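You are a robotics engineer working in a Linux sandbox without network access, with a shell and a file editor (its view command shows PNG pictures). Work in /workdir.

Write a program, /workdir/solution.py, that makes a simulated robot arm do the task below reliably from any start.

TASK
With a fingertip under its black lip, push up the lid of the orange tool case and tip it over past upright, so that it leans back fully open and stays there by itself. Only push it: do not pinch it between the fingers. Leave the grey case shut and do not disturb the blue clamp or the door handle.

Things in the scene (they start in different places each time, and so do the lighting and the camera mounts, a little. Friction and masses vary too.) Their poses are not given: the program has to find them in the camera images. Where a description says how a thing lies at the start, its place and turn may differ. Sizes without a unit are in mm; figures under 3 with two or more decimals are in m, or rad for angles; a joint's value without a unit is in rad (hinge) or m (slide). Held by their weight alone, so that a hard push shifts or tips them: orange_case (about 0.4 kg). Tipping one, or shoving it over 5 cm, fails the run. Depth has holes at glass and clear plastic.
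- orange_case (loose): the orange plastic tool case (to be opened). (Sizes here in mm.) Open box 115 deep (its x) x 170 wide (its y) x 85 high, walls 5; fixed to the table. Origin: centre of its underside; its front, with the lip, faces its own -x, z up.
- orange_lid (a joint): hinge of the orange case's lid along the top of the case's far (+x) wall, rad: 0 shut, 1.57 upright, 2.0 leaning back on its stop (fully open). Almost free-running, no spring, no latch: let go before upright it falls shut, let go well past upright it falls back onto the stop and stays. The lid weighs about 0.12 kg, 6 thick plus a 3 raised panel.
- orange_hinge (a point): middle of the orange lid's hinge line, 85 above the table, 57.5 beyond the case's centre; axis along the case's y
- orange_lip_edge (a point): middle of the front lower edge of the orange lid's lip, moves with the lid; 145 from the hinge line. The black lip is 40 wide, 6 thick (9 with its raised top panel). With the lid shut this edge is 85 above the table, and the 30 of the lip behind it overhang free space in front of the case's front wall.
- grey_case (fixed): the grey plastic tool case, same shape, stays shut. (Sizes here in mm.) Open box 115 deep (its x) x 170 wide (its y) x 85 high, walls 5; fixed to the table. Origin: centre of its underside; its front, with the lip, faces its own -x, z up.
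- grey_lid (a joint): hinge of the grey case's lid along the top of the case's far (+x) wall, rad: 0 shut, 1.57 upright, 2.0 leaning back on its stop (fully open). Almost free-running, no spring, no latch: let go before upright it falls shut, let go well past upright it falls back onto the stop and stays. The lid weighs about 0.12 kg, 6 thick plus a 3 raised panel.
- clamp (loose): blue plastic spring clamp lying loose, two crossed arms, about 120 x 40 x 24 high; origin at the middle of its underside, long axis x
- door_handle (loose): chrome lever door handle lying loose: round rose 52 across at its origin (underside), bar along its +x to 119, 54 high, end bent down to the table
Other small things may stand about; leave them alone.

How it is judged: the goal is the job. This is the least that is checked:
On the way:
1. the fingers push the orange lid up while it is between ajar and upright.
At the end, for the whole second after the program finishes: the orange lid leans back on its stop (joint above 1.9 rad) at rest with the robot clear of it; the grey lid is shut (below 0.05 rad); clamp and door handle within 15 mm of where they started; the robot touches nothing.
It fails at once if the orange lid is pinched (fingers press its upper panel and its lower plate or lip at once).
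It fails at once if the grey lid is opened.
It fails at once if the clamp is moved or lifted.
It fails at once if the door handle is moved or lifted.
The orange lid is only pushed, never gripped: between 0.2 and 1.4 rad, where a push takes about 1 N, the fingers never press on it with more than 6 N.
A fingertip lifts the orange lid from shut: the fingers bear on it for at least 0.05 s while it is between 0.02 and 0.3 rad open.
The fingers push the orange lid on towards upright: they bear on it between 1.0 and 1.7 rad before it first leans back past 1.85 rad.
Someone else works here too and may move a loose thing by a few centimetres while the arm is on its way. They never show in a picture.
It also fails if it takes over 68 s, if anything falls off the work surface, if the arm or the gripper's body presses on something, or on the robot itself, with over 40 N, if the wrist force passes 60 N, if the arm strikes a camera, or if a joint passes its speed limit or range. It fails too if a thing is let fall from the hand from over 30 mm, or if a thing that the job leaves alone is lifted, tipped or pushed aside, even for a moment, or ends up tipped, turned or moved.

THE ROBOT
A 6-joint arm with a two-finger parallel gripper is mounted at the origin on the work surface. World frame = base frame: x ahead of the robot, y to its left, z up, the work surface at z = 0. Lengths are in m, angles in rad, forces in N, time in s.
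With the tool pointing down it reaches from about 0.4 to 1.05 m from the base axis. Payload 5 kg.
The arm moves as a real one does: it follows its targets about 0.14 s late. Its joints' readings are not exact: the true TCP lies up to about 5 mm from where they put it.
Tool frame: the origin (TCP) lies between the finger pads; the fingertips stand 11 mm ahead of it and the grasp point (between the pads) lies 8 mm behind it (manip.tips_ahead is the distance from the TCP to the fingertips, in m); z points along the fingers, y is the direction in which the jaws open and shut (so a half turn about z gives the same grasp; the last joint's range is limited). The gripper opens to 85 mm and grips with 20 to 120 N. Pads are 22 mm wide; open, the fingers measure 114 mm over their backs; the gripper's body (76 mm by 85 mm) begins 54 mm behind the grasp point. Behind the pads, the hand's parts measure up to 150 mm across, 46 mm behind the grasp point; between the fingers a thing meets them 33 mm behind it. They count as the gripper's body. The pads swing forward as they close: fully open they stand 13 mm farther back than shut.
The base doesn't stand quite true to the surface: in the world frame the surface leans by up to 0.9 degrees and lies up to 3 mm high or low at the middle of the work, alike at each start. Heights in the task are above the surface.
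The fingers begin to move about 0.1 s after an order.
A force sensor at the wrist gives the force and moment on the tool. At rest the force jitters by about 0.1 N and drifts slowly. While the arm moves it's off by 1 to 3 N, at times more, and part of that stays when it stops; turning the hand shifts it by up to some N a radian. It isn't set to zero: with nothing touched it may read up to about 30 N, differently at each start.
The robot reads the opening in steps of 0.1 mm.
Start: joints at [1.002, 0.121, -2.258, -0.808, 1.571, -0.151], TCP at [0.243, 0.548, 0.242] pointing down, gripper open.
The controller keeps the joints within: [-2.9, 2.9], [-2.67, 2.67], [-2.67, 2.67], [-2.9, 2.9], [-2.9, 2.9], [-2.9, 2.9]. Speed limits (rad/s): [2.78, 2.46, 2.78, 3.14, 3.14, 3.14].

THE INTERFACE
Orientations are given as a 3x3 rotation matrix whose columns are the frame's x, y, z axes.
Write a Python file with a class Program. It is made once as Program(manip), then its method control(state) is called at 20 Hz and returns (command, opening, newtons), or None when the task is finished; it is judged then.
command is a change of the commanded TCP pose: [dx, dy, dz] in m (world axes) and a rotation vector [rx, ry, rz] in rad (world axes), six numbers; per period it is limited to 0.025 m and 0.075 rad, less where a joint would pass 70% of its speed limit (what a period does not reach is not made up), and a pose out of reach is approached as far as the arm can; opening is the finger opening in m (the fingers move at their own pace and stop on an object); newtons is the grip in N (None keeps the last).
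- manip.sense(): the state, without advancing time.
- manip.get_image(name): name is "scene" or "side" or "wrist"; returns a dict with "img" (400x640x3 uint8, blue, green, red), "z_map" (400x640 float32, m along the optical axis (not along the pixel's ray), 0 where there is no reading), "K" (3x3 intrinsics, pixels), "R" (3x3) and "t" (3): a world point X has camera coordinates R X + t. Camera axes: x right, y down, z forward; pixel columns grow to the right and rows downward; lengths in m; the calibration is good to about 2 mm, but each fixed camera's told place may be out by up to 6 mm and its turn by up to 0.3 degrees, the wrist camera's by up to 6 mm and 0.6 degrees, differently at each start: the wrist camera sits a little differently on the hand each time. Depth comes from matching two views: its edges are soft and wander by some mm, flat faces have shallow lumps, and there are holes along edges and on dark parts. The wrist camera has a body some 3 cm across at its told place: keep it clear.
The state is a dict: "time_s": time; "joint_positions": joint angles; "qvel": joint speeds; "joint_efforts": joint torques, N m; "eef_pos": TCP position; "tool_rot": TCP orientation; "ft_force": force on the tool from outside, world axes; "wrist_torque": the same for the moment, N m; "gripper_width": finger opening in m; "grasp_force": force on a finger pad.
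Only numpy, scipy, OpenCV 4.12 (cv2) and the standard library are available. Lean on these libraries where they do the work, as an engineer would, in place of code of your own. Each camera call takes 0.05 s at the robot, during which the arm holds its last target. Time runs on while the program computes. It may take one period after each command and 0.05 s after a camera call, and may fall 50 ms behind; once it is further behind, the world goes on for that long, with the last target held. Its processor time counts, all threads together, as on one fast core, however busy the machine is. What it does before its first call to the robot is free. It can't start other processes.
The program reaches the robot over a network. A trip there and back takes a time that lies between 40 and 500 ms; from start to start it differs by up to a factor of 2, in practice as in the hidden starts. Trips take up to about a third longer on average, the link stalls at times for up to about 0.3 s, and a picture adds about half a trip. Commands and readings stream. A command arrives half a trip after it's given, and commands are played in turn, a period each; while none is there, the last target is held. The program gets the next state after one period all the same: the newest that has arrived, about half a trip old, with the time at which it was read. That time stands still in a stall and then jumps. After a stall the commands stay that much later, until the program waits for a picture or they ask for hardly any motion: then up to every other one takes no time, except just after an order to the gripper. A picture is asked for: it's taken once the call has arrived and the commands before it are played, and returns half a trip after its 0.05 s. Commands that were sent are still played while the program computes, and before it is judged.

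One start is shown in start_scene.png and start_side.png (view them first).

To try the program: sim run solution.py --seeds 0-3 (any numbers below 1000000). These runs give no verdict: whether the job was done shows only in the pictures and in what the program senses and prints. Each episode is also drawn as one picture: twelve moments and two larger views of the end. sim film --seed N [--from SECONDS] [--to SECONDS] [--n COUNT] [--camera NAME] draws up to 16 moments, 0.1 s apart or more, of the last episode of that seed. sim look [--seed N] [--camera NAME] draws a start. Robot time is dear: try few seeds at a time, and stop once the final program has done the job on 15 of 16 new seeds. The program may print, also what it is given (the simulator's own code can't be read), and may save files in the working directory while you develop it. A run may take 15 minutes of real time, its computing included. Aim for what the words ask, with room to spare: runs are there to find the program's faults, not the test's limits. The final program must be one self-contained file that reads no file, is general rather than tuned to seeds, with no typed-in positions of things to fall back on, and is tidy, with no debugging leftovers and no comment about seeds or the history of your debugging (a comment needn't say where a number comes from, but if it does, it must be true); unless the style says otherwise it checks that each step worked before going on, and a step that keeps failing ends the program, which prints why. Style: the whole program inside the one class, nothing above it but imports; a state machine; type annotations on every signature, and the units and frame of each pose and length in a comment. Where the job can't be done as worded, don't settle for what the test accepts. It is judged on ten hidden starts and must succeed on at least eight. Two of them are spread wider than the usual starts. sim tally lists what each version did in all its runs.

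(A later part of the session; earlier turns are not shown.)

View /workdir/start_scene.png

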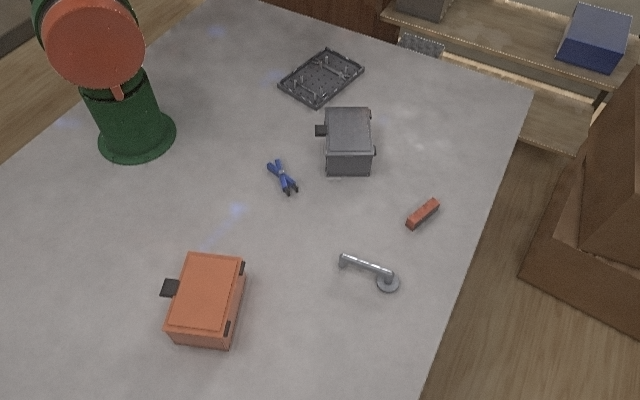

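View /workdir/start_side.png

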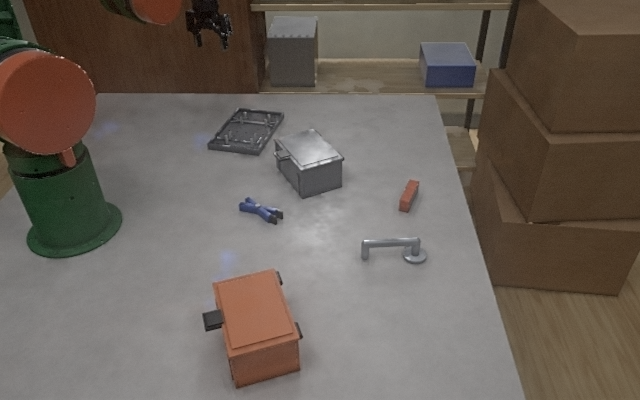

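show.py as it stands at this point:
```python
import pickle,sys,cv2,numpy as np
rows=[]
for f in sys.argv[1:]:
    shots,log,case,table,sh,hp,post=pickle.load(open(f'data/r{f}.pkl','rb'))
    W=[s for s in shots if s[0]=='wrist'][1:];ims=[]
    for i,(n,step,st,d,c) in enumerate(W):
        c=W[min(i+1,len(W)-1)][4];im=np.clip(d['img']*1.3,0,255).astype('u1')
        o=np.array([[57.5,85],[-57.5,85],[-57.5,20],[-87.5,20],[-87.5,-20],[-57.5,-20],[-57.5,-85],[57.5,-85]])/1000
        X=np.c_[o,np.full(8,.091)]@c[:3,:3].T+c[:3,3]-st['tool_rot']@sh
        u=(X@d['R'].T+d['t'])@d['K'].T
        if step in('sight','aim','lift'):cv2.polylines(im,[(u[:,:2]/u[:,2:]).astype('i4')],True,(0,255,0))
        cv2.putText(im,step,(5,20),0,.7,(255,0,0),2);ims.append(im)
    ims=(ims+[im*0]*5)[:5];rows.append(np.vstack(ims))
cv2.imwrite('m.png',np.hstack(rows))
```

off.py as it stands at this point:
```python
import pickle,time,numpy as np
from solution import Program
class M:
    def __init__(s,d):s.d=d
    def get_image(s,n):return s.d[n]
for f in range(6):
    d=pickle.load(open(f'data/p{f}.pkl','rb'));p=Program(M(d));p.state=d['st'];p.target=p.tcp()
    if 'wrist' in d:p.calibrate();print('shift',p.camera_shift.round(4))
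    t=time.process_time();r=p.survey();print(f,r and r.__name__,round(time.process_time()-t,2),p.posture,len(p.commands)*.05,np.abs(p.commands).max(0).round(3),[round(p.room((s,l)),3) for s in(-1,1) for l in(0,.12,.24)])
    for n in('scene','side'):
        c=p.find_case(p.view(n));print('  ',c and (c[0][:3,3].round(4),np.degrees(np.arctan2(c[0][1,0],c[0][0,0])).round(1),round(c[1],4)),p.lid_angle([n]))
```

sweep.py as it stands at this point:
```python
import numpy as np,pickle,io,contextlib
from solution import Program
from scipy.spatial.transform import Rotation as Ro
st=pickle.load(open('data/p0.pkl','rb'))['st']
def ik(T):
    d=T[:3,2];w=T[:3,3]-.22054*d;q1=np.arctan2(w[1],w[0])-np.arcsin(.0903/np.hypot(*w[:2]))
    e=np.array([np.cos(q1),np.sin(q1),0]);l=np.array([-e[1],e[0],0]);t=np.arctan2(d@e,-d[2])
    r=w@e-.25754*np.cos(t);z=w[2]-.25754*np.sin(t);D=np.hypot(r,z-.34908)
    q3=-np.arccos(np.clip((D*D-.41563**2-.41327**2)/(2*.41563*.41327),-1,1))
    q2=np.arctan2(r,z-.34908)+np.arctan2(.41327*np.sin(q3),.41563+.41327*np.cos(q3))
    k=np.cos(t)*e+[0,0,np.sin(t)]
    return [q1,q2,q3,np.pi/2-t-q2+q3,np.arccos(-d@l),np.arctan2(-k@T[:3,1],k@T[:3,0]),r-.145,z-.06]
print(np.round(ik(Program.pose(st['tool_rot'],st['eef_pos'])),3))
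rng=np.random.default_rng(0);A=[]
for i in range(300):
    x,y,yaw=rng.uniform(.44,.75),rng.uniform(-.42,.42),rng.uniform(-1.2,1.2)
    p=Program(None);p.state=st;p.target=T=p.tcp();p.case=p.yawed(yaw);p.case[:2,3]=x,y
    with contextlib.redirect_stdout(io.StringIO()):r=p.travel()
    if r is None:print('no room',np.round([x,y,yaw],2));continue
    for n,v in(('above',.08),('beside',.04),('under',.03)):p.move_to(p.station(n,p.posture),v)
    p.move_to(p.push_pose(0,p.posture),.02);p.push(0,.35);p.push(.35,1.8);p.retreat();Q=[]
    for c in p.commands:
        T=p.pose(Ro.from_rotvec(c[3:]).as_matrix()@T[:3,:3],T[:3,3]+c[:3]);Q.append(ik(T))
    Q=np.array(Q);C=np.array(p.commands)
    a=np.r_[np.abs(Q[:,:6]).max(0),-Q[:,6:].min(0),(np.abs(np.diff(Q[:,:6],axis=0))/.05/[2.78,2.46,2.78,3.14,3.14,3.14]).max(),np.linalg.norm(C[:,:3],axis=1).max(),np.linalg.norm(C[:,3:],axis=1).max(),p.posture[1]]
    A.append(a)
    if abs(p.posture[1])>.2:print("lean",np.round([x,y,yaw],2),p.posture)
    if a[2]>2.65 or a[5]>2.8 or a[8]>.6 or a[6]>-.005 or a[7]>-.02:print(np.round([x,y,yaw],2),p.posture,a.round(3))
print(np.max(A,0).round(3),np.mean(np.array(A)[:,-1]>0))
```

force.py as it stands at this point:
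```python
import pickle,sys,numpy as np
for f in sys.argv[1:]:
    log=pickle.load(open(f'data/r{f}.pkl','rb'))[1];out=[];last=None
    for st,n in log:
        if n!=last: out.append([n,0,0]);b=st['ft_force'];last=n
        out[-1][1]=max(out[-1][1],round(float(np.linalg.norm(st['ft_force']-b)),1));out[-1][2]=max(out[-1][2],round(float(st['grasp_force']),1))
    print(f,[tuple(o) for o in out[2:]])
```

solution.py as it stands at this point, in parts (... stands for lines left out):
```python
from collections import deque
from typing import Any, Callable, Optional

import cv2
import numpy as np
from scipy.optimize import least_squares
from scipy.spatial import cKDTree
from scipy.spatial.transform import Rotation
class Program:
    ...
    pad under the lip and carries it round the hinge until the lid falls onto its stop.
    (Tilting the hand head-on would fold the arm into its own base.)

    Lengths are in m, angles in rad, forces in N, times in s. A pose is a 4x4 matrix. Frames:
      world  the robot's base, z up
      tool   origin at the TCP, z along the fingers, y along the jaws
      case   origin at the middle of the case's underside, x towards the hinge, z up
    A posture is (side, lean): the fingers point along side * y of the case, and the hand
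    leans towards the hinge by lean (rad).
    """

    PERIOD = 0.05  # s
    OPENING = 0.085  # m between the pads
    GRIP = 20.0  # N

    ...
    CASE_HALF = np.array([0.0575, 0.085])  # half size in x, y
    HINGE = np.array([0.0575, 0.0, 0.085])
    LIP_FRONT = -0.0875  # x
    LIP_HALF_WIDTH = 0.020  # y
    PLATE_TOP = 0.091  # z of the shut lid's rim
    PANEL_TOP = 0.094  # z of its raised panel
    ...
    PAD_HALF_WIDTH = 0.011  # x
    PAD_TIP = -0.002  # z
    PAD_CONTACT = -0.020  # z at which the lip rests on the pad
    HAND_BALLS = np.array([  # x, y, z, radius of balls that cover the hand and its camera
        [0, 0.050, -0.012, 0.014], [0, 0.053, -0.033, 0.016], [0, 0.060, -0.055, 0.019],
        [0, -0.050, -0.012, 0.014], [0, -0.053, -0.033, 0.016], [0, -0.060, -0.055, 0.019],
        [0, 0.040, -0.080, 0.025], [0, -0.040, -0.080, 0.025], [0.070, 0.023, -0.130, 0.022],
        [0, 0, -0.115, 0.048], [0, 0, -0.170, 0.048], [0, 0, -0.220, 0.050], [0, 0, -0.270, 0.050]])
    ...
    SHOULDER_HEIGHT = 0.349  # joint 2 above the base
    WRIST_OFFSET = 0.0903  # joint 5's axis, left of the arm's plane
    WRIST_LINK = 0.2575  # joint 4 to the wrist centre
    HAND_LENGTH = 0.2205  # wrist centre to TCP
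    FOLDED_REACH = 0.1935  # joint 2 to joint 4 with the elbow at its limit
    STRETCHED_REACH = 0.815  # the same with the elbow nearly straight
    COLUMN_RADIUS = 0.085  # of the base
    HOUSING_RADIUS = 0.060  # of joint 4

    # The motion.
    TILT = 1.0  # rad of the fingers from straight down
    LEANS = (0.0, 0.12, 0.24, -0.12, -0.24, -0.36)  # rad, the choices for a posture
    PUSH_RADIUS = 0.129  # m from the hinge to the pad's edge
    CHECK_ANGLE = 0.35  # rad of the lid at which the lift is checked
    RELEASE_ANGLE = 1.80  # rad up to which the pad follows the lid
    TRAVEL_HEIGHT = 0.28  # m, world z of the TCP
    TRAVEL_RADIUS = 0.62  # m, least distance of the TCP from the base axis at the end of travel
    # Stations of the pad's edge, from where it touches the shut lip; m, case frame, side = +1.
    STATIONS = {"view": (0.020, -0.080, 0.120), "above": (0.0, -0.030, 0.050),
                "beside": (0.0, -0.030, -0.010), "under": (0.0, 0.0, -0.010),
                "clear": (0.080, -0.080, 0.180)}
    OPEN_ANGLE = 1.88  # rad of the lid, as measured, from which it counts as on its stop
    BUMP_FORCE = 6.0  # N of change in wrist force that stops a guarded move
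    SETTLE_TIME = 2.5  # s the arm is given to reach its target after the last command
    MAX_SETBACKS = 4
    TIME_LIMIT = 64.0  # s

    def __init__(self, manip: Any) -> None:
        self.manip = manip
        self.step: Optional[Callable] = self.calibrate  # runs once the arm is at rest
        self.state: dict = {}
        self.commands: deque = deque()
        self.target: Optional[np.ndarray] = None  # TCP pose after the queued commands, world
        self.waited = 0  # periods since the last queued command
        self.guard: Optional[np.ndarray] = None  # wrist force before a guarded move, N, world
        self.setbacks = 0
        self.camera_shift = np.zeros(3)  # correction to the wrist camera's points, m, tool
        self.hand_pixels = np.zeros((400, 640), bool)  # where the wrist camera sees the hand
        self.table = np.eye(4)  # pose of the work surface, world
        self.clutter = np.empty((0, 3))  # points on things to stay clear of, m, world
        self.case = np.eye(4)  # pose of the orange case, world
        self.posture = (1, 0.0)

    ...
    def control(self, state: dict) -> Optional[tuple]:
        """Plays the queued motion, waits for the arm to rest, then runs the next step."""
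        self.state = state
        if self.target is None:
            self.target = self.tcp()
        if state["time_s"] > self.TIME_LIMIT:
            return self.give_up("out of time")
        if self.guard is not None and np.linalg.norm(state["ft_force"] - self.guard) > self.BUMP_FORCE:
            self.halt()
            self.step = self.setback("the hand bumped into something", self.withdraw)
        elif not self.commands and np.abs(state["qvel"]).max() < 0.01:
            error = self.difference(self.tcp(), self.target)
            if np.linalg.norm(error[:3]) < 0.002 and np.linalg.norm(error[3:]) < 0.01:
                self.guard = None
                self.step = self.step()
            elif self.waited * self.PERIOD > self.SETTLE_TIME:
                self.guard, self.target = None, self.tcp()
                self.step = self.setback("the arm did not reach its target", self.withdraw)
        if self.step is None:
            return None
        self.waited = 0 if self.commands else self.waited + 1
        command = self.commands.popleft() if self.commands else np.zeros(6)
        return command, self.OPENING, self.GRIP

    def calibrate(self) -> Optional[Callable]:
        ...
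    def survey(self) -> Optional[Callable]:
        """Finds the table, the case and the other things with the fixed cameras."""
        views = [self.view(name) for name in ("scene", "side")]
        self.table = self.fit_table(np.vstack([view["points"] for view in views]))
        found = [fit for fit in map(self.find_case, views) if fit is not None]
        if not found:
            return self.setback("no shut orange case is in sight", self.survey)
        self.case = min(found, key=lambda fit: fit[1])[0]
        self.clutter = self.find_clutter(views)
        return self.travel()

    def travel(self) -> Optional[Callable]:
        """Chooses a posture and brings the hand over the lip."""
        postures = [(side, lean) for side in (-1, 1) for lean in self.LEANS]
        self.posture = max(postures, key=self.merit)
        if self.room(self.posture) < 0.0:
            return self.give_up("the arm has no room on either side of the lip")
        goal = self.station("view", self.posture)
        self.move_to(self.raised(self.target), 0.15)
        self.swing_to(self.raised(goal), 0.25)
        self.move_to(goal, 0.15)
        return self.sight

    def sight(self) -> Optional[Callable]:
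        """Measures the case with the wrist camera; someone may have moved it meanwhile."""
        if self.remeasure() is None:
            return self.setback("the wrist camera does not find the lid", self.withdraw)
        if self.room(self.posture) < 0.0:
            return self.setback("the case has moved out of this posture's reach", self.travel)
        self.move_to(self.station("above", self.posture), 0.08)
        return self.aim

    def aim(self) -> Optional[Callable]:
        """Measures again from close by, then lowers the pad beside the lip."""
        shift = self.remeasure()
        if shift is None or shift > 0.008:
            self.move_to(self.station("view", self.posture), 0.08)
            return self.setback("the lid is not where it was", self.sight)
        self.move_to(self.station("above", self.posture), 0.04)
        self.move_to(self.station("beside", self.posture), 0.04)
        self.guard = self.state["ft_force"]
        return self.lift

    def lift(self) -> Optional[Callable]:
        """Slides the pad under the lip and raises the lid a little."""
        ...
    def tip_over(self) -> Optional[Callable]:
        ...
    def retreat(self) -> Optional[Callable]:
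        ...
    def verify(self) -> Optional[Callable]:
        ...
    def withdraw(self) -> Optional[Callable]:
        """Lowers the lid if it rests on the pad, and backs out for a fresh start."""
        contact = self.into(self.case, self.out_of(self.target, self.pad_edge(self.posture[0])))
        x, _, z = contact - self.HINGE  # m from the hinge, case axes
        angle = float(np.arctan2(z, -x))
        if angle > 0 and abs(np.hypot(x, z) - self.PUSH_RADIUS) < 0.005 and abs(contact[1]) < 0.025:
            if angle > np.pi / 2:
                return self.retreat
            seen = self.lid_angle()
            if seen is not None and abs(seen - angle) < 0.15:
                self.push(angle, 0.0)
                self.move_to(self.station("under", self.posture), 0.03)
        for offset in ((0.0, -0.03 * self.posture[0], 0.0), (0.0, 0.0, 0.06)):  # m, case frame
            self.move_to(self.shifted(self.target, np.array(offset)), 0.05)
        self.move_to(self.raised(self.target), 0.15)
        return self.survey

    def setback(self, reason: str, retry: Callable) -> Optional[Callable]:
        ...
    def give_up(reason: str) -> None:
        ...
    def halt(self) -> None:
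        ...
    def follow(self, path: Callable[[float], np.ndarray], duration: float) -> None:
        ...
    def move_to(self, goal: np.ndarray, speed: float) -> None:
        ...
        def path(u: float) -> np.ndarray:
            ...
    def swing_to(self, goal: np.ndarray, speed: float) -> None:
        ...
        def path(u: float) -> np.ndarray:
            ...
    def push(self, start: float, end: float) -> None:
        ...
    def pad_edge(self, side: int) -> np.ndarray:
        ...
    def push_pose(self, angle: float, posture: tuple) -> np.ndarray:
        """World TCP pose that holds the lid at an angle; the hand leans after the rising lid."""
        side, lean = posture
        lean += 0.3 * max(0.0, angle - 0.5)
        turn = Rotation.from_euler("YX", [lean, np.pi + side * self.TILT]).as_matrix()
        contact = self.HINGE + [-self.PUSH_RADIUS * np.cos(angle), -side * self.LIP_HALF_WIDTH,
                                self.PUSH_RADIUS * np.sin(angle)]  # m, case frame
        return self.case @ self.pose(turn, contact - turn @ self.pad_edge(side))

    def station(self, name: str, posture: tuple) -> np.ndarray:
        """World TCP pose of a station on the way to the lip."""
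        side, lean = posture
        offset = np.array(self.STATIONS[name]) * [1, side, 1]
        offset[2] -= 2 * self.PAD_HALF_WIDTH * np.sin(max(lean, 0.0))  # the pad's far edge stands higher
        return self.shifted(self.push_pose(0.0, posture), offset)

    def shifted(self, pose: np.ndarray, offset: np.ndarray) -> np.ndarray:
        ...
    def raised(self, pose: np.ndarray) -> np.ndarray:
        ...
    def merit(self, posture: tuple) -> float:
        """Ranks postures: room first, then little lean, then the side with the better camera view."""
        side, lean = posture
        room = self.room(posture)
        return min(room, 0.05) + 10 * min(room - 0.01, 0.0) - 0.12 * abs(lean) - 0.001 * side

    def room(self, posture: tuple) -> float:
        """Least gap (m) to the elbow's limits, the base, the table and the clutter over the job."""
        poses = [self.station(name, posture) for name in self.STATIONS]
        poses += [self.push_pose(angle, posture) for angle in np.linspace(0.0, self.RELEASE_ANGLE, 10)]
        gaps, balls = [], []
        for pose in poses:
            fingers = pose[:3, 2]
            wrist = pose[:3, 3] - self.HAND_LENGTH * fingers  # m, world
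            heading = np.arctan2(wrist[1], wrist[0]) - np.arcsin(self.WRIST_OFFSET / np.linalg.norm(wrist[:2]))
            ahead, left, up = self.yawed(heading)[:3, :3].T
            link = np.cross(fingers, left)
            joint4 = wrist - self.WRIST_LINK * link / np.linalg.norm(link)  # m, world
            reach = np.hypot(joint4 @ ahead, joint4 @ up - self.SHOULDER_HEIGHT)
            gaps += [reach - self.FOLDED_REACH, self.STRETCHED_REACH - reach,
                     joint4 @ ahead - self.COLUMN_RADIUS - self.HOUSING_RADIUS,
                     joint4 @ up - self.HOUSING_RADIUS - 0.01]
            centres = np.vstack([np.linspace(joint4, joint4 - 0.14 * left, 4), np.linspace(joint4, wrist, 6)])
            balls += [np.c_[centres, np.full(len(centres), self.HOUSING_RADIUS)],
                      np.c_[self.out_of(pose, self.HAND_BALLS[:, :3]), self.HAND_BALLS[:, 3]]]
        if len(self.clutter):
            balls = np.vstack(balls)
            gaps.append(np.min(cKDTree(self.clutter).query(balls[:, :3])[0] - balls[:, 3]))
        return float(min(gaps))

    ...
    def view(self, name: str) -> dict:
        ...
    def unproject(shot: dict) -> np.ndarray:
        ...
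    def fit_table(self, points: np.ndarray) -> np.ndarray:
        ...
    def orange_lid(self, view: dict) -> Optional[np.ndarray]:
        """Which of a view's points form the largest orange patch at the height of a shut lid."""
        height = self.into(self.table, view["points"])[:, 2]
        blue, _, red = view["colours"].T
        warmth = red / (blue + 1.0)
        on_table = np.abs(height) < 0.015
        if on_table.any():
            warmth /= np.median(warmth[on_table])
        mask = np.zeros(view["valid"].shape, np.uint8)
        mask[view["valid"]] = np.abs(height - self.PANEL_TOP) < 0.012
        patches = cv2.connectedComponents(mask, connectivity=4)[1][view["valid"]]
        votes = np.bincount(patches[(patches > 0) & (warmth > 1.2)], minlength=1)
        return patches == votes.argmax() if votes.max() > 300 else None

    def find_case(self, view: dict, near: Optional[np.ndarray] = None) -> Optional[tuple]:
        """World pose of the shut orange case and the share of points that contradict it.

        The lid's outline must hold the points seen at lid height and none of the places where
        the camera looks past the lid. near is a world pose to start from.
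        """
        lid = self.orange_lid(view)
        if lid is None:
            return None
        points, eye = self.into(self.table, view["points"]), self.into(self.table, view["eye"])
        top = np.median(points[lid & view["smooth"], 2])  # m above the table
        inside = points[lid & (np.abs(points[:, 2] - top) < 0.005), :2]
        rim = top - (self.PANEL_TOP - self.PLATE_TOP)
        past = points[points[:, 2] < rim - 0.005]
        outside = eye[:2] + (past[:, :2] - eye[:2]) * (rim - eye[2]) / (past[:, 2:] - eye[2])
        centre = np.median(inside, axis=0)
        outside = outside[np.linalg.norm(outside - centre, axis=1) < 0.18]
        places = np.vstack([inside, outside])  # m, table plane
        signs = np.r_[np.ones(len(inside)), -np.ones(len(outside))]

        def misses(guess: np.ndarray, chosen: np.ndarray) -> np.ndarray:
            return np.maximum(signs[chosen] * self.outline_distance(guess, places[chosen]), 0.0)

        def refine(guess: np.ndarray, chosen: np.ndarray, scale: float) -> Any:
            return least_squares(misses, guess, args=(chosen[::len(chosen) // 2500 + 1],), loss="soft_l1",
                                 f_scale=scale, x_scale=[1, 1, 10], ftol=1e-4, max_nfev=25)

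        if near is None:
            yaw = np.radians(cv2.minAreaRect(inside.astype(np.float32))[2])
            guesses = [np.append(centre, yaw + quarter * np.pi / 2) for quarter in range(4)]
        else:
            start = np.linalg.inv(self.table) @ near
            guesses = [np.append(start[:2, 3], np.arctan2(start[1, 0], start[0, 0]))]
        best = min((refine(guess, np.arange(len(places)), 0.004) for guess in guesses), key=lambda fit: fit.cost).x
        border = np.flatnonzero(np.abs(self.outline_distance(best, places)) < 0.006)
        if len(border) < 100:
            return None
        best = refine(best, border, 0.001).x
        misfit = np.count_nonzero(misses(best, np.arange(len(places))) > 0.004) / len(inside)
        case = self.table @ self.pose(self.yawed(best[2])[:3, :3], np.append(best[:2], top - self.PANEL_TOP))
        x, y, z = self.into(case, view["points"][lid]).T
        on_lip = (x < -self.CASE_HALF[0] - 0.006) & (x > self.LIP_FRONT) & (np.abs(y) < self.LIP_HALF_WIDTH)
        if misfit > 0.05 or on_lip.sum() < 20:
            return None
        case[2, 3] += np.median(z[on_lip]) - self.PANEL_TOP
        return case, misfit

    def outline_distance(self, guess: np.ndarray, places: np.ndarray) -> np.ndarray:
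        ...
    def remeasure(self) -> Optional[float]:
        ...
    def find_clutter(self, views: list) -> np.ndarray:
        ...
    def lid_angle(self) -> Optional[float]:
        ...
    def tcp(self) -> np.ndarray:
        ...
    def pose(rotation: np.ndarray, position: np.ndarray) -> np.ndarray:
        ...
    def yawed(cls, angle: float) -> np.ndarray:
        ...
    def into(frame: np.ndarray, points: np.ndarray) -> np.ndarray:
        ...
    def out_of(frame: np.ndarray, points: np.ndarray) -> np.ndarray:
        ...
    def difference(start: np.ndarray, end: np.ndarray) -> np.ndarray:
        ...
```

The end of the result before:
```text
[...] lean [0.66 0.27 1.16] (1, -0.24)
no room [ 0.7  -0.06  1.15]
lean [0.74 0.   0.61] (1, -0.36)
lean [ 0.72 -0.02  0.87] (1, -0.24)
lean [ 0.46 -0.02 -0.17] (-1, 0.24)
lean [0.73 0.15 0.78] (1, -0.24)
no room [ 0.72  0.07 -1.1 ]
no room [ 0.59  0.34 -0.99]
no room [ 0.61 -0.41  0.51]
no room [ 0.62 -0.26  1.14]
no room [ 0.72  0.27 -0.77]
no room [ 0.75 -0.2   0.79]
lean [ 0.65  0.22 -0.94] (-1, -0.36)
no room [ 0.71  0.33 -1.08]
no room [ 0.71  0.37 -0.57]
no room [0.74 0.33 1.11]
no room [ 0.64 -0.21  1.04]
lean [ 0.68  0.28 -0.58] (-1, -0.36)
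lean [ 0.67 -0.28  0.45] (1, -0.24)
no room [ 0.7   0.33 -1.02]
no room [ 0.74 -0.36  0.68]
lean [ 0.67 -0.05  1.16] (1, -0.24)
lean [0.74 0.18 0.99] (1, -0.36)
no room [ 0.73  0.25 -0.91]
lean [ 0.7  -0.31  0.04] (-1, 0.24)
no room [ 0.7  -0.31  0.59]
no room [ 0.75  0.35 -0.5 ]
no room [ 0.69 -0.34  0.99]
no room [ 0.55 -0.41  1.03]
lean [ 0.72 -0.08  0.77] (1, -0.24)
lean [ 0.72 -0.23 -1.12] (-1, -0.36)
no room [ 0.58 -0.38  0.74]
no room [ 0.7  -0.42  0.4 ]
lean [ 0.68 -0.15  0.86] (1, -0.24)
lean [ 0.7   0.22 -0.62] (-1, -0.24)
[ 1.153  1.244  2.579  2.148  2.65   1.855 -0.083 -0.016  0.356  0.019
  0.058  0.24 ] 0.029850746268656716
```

```bash
cd /workdir; python3 - <<'E'
s=open('solution.py').read()
def rep(a,b):
    global s
    assert s.count(a)==1,a
    s=s.replace(a,b)
rep("    TILT = 1.0  # rad of the fingers from straight down\n","    TILTS = (1.0, 0.85, 0.7)  # rad, the choices for a posture, best first\n")
rep("(0.0, 0.12, 0.24, -0.12, -0.24, -0.36)  # rad, the choices for a posture","(0.0, 0.12, 0.24)  # rad, likewise")
rep("postures = [(side, lean) for side in (-1, 1) for lean in self.LEANS]\n        self.posture = max(postures, key=self.merit)","self.posture = max(product((-1, 1), self.TILTS, self.LEANS), key=self.merit)")
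rep("from typing","from itertools import product\nfrom typing")
rep("""(side, lean): the fingers point along side * y of the case, and the hand
    leans towards the hinge by lean (rad).""","""(side, tilt, lean): the fingers turn from straight down towards side * y of
    the case by tilt (rad), and the hand leans towards the hinge by lean (rad).""")
rep("self.posture = (1, 0.0)","self.posture = (1, self.TILTS[0], self.LEANS[0])")
rep("side, lean = posture\n        lean +=","side, tilt, lean = posture\n        lean +=")
rep("side * self.TILT]","side * tilt]")
rep("side, lean = posture\n        offset","side, _, lean = posture\n        offset")
rep("np.sin(max(lean, 0.0))","np.sin(lean)")
rep('''then little lean, then the side with the better camera view."""
        side, lean = posture
        room = self.room(posture)
        return min(room, 0.05) + 10 * min(room - 0.01, 0.0) - 0.12 * abs(lean) - 0.001 * side''','''then flat fingers, little lean and the camera's better side."""
        side, tilt, lean = posture
        room = self.room(posture)
        return min(room, 0.05) + 10 * min(room - 0.01, 0.0) + 0.12 * (tilt - lean) - 0.001 * side''')
rep('"clear": (0.080, -0.080, 0.180)','"clear": (0.080, -0.050, 0.170)')
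rep("        self.clutter = np.empty((0, 3))  # points","        self.clutter = cKDTree(np.empty((0, 3)))  # points")
rep("self.clutter = self.find_clutter(views)","self.clutter = cKDTree(self.find_clutter(views))")
rep('''        if len(self.clutter):
            balls = np.vstack(balls)
            gaps.append(np.min(cKDTree(self.clutter).query(balls[:, :3])[0] - balls[:, 3]))
''','''        balls = np.vstack(balls)
        gaps.append(np.min(self.clutter.query(balls[:, :3], distance_upper_bound=0.15)[0] - balls[:, 3]))
''')
open('solution.py','w').write(s)
E
sed -i 's/if abs(p.posture\[1\])>.2:/if p.posture[1]<.8 or p.posture[2]>.2:/; s/p.posture\[1\]\]/p.posture[1]<1 or p.posture[2]>0]/' sweep.py; python3 sweep.py
```

```text
[ 1.002  0.121 -2.258 -0.808  1.571 -0.151  0.191  0.403]
lean [ 0.73  0.27 -1.19] (1, 0.7, 0.0)
lean [ 0.71 -0.39  0.55] (-1, 0.7, 0.0)
lean [ 0.72 -0.23  0.3 ] (-1, 0.7, 0.0)
lean [ 0.73 -0.03  0.62] (-1, 0.7, 0.0)
lean [ 0.73 -0.32  0.55] (-1, 0.7, 0.0)
lean [ 0.73  0.39 -1.16] (1, 0.7, 0.0)
lean [0.71 0.4  1.1 ] (-1, 0.7, 0.0)
lean [ 0.69  0.36 -0.56] (1, 0.7, 0.0)
lean [ 0.73 -0.31  0.88] (-1, 0.7, 0.0)
lean [ 0.62 -0.41  0.65] (1, 0.7, 0.0)
lean [ 0.68  0.35 -0.89] (-1, 0.7, 0.0)
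lean [ 0.64  0.35 -1.04] (-1, 0.7, 0.0)
lean [ 0.67  0.3  -0.87] (-1, 0.7, 0.0)
lean [0.74 0.   0.61] (-1, 0.7, 0.0)
lean [ 0.72 -0.02  0.87] (1, 0.7, 0.0)
lean [ 0.46 -0.02 -0.17] (-1, 1.0, 0.24)
lean [ 0.61 -0.41  0.51] (1, 0.7, 0.0)
lean [ 0.72  0.27 -0.77] (1, 0.7, 0.0)
lean [ 0.75 -0.2   0.79] (-1, 0.7, 0.0)
lean [ 0.71  0.33 -1.08] (1, 0.7, 0.0)
lean [ 0.71  0.37 -0.57] (1, 0.7, 0.0)
lean [0.74 0.33 1.11] (-1, 0.7, 0.0)
lean [ 0.68  0.28 -0.58] (-1, 0.7, 0.0)
lean [ 0.67 -0.28  0.45] (1, 0.7, 0.0)
lean [ 0.7   0.33 -1.02] (-1, 0.7, 0.0)
lean [ 0.74 -0.36  0.68] (-1, 0.7, 0.0)
lean [0.74 0.18 0.99] (-1, 0.7, 0.0)
lean [ 0.73  0.25 -0.91] (-1, 0.7, 0.0)
lean [ 0.7  -0.31  0.59] (-1, 0.7, 0.0)
lean [ 0.75  0.35 -0.5 ] (1, 0.7, 0.0)
lean [ 0.69 -0.34  0.99] (1, 0.7, 0.0)
lean [ 0.72 -0.08  0.77] (1, 0.7, 0.0)
lean [ 0.7  -0.42  0.4 ] (-1, 0.7, 0.0)
lean [ 0.7   0.22 -0.62] (-1, 0.7, 0.0)
[ 1.153  1.242  2.579  2.214  2.647  1.767 -0.083 -0.03   0.356  0.019
  0.058  1.   ] 0.22333333333333333
```

```bash
cd /workdir; python3 - <<'E'
s=open('solution.py').read()
def rep(a,b):
    global s
    assert s.count(a)==1,a
    s=s.replace(a,b)
rep('''        self.move_to(self.raised(self.target), 0.15)
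        return self.survey
''','''        self.move_to(self.station("view", self.posture), 0.08)
        return self.sight

    def go_home(self) -> Optional[Callable]:
        """Takes the arm out of the fixed cameras' view of the work."""
        self.move_to(self.raised(self.target), 0.15)
        self.swing_to(self.raised(self.home), 0.25)
        return self.survey
''')
rep('does not find the lid", self.withdraw','does not find the lid", self.go_home')
rep("            self.target = self.tcp()\n        if state","            self.target = self.home = self.tcp()\n        if state")
rep("        self.waited = 0  #","        self.home = np.eye(4)  # TCP pose at the start, world\n        self.waited = 0  #")
open('solution.py','w').write(s)
E
cat solution.py tail.txt > dbg.py; for s in 5 13 28 35; do sim run dbg.py --seeds $s; done; python3 force.py 2 3 4 5;python3 show.py 2 3 4 5; python3 -c "
import cv2;cv2.imwrite('m.png',cv2.resize(cv2.imread('m.png'),None,fx=.7,fy=.7,interpolation=cv2.INTER_AREA))"
```

View /workdir/m.png

```text
seed 5: ran (25.82 s, 0.12 s of it while the program computed)
  peaks (forces smoothed over 0.04 s; joint_speed as a share of its limit): {'wrist_N': 2.3, 'joint_speed': 0.27}
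  printed:
      0.0 calibrate case [0 0 0] yaw 0.0 (1, 1.0, 0.0) q [ 1.    0.12 -2.26 -0.81  1.57 -0.15]
      0.5 survey    case [ 513 -141    0] yaw 13.1 (1, 1.0, 0.0) q [ 1.    0.12 -2.26 -0.81  1.57 -0.15]
      7.2 sight     case [ 515 -136   -4] yaw 12.0 (1, 1.0, 0.0) q [-0.8   0.31 -1.74  0.47  2.02 -1.26]
      9.4 aim       case [ 513 -137   -4] yaw 12.4 (1, 1.0, 0.0) q [-0.78  0.28 -1.99  0.23  2.05 -1.23]
     12.1 lift      case [ 513 -138   -4] yaw 12.9 (1, 1.0, 0.0) q [-0.79  0.4  -2.03  0.08  2.04 -1.24]
          lid 0.3297439092035529
     15.9 tip_over  case [ 513 -138   -4] yaw 12.9 (1, 1.0, 0.0) q [-0.74  0.26 -2.04  0.19  2.07 -1.22]
     22.0 retreat   case [ 513 -138   -4] yaw 12.9 (1, 1.0, 0.0) q [-0.51  0.51 -1.45  0.59  2.09 -0.79]
          lid 2.0085038813142537
    Done: the lid leans back at 2.01 rad.
     23.9 verify    case [ 513 -138   -4] yaw 12.9 (1, 1.0, 0.0) q [-0.7   0.28 -1.67  0.53  2.11 -1.19]
    qmax [1.01 0.51 2.26 0.81 2.11 1.26] camshift [-4.  -0.4 -2.4]
seed 5 drawn, picture: /workdir/pics/film_10_5.png
1 run
seed 13: ran (24.52 s, 0.17 s of it while the program computed)
  peaks (forces smoothed over 0.04 s; joint_speed as a share of its limit): {'wrist_N': 2.32, 'joint_speed': 0.25}
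  printed:
      0.0 calibrate case [0 0 0] yaw 0.0 (1, 1.0, 0.0) q [ 1.    0.12 -2.26 -0.81  1.57 -0.15]
      0.2 survey    case [ 492 -227   -1] yaw -19.8 (1, 1.0, 0.0) q [ 1.    0.12 -2.26 -0.81  1.57 -0.15]
      7.0 sight     case [ 492 -225   -5] yaw -20.5 (1, 1.0, 0.0) q [-1.06  0.09 -2.07  0.22  2.26 -1.01]
      8.9 aim       case [ 490 -225   -4] yaw -20.2 (1, 1.0, 0.0) q [-1.01  0.12 -2.29 -0.07  2.3  -0.95]
     11.3 lift      case [ 489 -225   -4] yaw -20.6 (1, 1.0, 0.0) q [-1.01  0.27 -2.33 -0.25  2.3  -0.96]
          lid 0.33544622210863123
     15.0 tip_over  case [ 489 -225   -4] yaw -20.6 (1, 1.0, 0.0) q [-0.96  0.12 -2.34 -0.15  2.34 -0.9 ]
     20.8 retreat   case [ 489 -225   -4] yaw -20.6 (1, 1.0, 0.0) q [-0.79  0.4  -1.67  0.34  2.32 -0.55]
          lid 2.012937686007109
    Done: the lid leans back at 2.01 rad.
     22.8 verify    case [ 489 -225   -4] yaw -20.6 (1, 1.0, 0.0) q [-0.96  0.09 -1.98  0.24  2.34 -0.9 ]
    qmax [1.06 0.4  2.38 0.81 2.35 1.01] camshift [ 0.6 -1.6  1.6]
seed 13 drawn, picture: /workdir/pics/film_11_13.png
1 run
seed 28: ran (22.53 s, 0.12 s of it while the program computed)
  peaks (forces smoothed over 0.04 s; joint_speed as a share of its limit): {'wrist_N': 2.31, 'joint_speed': 0.25}
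  printed:
      0.0 calibrate case [0 0 0] yaw 0.0 (1, 1.0, 0.0) q [ 1.    0.12 -2.26 -0.81  1.57 -0.15]
      0.3 survey    case [563 265  -1] yaw -3.0 (-1, 1.0, 0.0) q [ 1.    0.12 -2.26 -0.81  1.57 -0.15]
      4.9 sight     case [561 270   0] yaw -0.7 (-1, 1.0, 0.0) q [ 0.65  0.43 -1.63  0.29  0.89  0.99]
      6.9 aim       case [559 269   0] yaw -1.3 (-1, 1.0, 0.0) q [ 0.63  0.41 -1.89  0.01  0.84  0.93]
      9.4 lift      case [559 269   0] yaw -1.2 (-1, 1.0, 0.0) q [ 0.63  0.52 -1.91 -0.11  0.85  0.94]
          lid 0.34556132954091295
     13.0 tip_over  case [559 269   0] yaw -1.2 (-1, 1.0, 0.0) q [ 0.58  0.39 -1.96 -0.06  0.82  0.89]
     18.9 retreat   case [559 269   0] yaw -1.2 (-1, 1.0, 0.0) q [ 0.44  0.65 -1.27  0.48  0.86  0.56]
          lid 2.0071517330310438
    Done: the lid leans back at 2.01 rad.
     20.8 verify    case [559 269   0] yaw -1.2 (-1, 1.0, 0.0) q [ 0.58  0.4  -1.58  0.31  0.82  0.89]
    qmax [1.01 0.65 2.26 0.81 1.57 0.99] camshift [-2.1  3.8 -2.8]
seed 28 drawn, picture: /workdir/pics/film_12_28.png
1 run
seed 35: ran (25.87 s, 0.27 s of it while the program computed)
  peaks (forces smoothed over 0.04 s; joint_speed as a share of its limit): {'wrist_N': 2.16, 'joint_speed': 0.25}
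  printed:
      0.0 calibrate case [0 0 0] yaw 0.0 (1, 1.0, 0.0) q [ 1.    0.12 -2.26 -0.81  1.57 -0.15]
      0.4 survey    case [ 523 -180   -8] yaw 51.3 (1, 1.0, 0.0) q [ 1.    0.12 -2.26 -0.81  1.57 -0.15]
      7.4 sight     case [ 527 -174   -4] yaw 50.8 (1, 1.0, 0.0) q [-0.63  0.64 -1.25  0.7   1.61 -1.55]
      9.4 aim       case [ 526 -176   -5] yaw 51.7 (1, 1.0, 0.0) q [-0.65  0.58 -1.51  0.49  1.6  -1.56]
     12.1 lift      case [ 526 -177   -5] yaw 51.5 (1, 1.0, 0.0) q [-0.65  0.66 -1.55  0.38  1.59 -1.56]
          lid 0.34058934405054103
     16.0 tip_over  case [ 526 -177   -5] yaw 51.5 (1, 1.0, 0.0) q [-0.64  0.53 -1.61  0.45  1.6  -1.56]
     22.0 retreat   case [ 526 -177   -5] yaw 51.5 (1, 1.0, 0.0) q [-0.36  0.61 -1.27  0.75  1.64 -1.09]
          lid 2.0054847753002165
    Done: the lid leans back at 2.01 rad.
     23.9 verify    case [ 526 -177   -5] yaw 51.5 (1, 1.0, 0.0) q [-0.55  0.56 -1.23  0.79  1.68 -1.51]
    qmax [1.01 0.66 2.26 0.86 1.75 1.56] camshift [ 3.8 -0.2 -3.4]
seed 35 drawn, picture: /workdir/pics/film_13_35.png
1 run
2 [('sight', 2.6, 0), ('aim', 1.3, 0), ('lift', 0.8, 0), ('tip_over', 1.4, 0.4), ('retreat', 1.7, 0.3), ('verify', 1.7, 0)]
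3 [('sight', 3.0, 0), ('aim', 1.0, 0), ('lift', 0.9, 0), ('tip_over', 1.5, 0.4), ('retreat', 2.2, 0.4), ('verify', 2.1, 0)]
4 [('sight', 2.2, 0), ('aim', 1.1, 0), ('lift', 1.0, 0), ('tip_over', 1.2, 0.3), ('retreat', 1.5, 0.3), ('verify', 1.7, 0)]
5 [('sight', 3.5, 0), ('aim', 1.2, 0), ('lift', 0.7, 0), ('tip_over', 1.2, 0.3), ('retreat', 1.5, 0.3), ('verify', 1.3, 0)]
```

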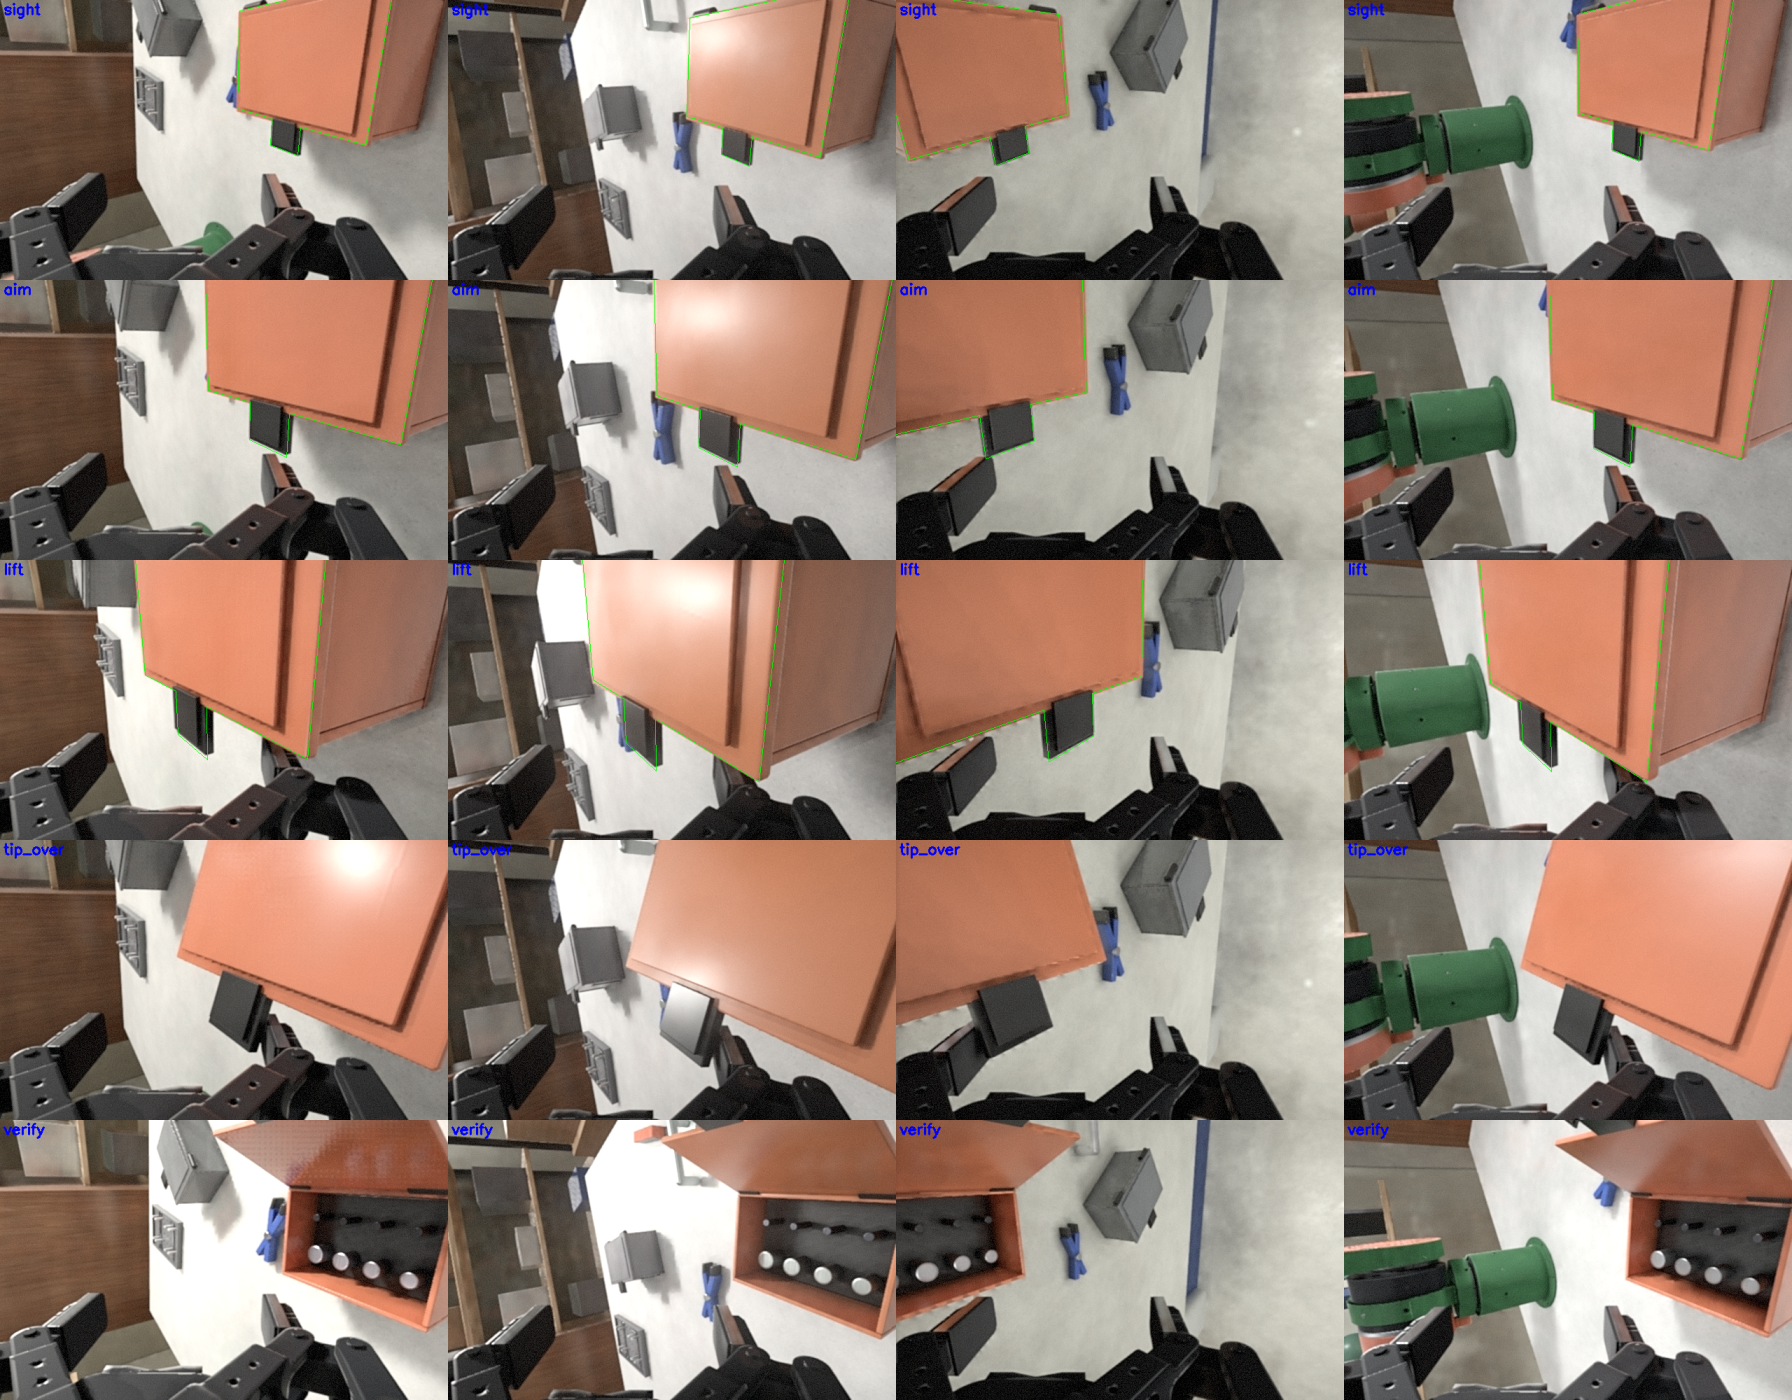

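```bash
cd /workdir; python3 - <<'E'
s=open('solution.py').read()
def rep(a,b):
    global s
    assert s.count(a)==1,a
    s=s.replace(a,b)
def between(a,b,new):
    global s
    i=s.index(a);j=s.index(b,i);s=s[:i]+new+s[j:]
rep('''        mask[view["valid"]] = np.abs(height - self.PANEL_TOP) < 0.012''','''        mask[view["valid"]] = (np.abs(height - self.PANEL_TOP) < 0.012) & (warmth > 1.2)''')
rep("np.bincount(patches[(patches > 0) & (warmth > 1.2)], minlength=1)","np.bincount(patches[patches > 0], minlength=1)")
between('        top = np.median(points[lid','        def misses','''        top = np.median(points[lid, 2])  # m above the table
        centre = np.median(points[lid, :2], axis=0)
        rim = top - (self.PANEL_TOP - self.PLATE_TOP)
        level, past = np.abs(points[:, 2] - top) < 0.005, points[:, 2] < rim - 0.005
        places = points[:, :2].copy()  # m, table plane; rays past the lid where they cross its height
        places[past] = eye[:2] + (places[past] - eye[:2]) * (rim - eye[2]) / (points[past, 2:] - eye[2])
        close = np.linalg.norm(places - centre, axis=1) < 0.18
        signs = np.where(level, 1.0, -1.0)
        certain = np.flatnonzero(close & (past | (level & lid)))

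''')
rep("cv2.minAreaRect(inside.astype","cv2.minAreaRect(places[lid].astype")
between('        best = min((refine','        case = self.table @','''        best = min((refine(guess, certain, 0.004) for guess in guesses), key=lambda fit: fit.cost).x
        border = np.flatnonzero((level | past) & (np.abs(self.outline_distance(best, places)) < 0.006))
        if len(border) < 100:
            return None
        best = refine(best, border, 0.001).x
        misfit = np.count_nonzero(misses(best, certain) > 0.004) / lid.sum()
''')
rep('view["points"][lid]).T','view["points"][level]).T')
open('solution.py','w').write(s)
E
OMP_NUM_THREADS=1 python3 off.py | cut -c1-130 | sed 's/np.float64//g' 2>&1 | head -3
cat > off2.py <<'E'
import pickle,time,sys,numpy as np
from solution import Program
class M:
    def get_image(s,n):return s.d
rng=np.random.default_rng(0);lip=np.array([-.0875,0,.085])
for f in sys.argv[1:]:
    shots,log,case,table,sh,hp,post=pickle.load(open(f'data/r{f}.pkl','rb'))
    m=M();p=Program(m);p.table,p.camera_shift,p.hand_pixels=table,sh,hp;out=[]
    for n,step,st,d,c in shots:
        if step not in('survey','sight','aim','lift'):continue
        m.d=d;p.state=st;v=p.view(n);E=[]
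        for k in range(1 if step=='survey' else 8):
            near=case@p.pose(p.yawed(rng.uniform(-.4,.4))[:3,:3],np.r_[rng.uniform(-.05,.05,2),0])
            r=p.find_case(v,None if step=='survey' else near)
            E.append(np.linalg.norm(p.out_of(r[0],lip)-p.out_of(case,lip))*1000 if r else -1)
        out.append('%s %.1f..%.1f mf %.3f'%(n if step=='survey' else step,min(E),max(E),r[1] if r else -1))
    print(f,' | '.join(out))
E
python3 off2.py 0 1 2 3 4 5
```

```text
shift [0.0025 0.0049 0.0013]
0 scene 5.1..5.1 mf 0.000 | side 4.0..4.0 mf 0.000 | sight -1.0..2.7 mf 0.000 | aim 1.0..1.0 mf 0.000 | lift 0.3..87.4 mf 0.001
1 scene 10.8..10.8 mf 0.001 | side 7.9..7.9 mf 0.000 | sight -1.0..1.6 mf 0.000 | aim 0.9..93.5 mf 0.000 | lift 0.3..0.3 mf 0.000
2 scene 6.5..6.5 mf 0.000 | side 5.3..5.3 mf 0.000 | sight -1.0..3.0 mf -1.000 | aim -1.0..1.2 mf 0.000 | lift -1.0..88.2 mf 0.000
3 scene 5.3..5.3 mf 0.000 | side 7.3..7.3 mf 0.001 | sight -1.0..2.7 mf 0.000 | aim -1.0..0.4 mf 0.000 | lift 0.2..90.2 mf 0.000
4 scene 7.1..7.1 mf 0.003 | side 4.7..4.7 mf 0.000 | sight -1.0..2.4 mf 0.000 | aim 0.7..93.7 mf 0.000 | lift 0.1..82.2 mf 0.000
5 scene 9.2..9.2 mf 0.001 | side 5.6..5.6 mf 0.000 | sight -1.0..3.3 mf 0.000 | aim -1.0..1.1 mf 0.001 | lift 0.3..90.3 mf 0.000
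Traceback (most recent call last):
  File "/workdir/off.py", line 9, in <module>
    t=time.process_time();r=p.survey();print(f,r and r.__name__,round(time.process_time()-t,2),p.posture,len(p.commands)*.05,np.abs(p.commands).max(0).round(3),[round(p.room((s,l)),3) for s in(-1,1) for l in(0,.12,.24)])
                                                                                                                                                                       ~~~~~~^^^^^^^
  File "/workdir/solution.py", line 339, in room
    poses = [self.station(name, posture) for name in self.STATIONS]
             ~~~~~~~~~~~~^^^^^^^^^^^^^^^
  File "/workdir/solution.py", line 316, in station
    side, _, lean = posture
    ^^^^^^^^^^^^^
ValueError: not enough values to unpack (expected 3, got 2)
```

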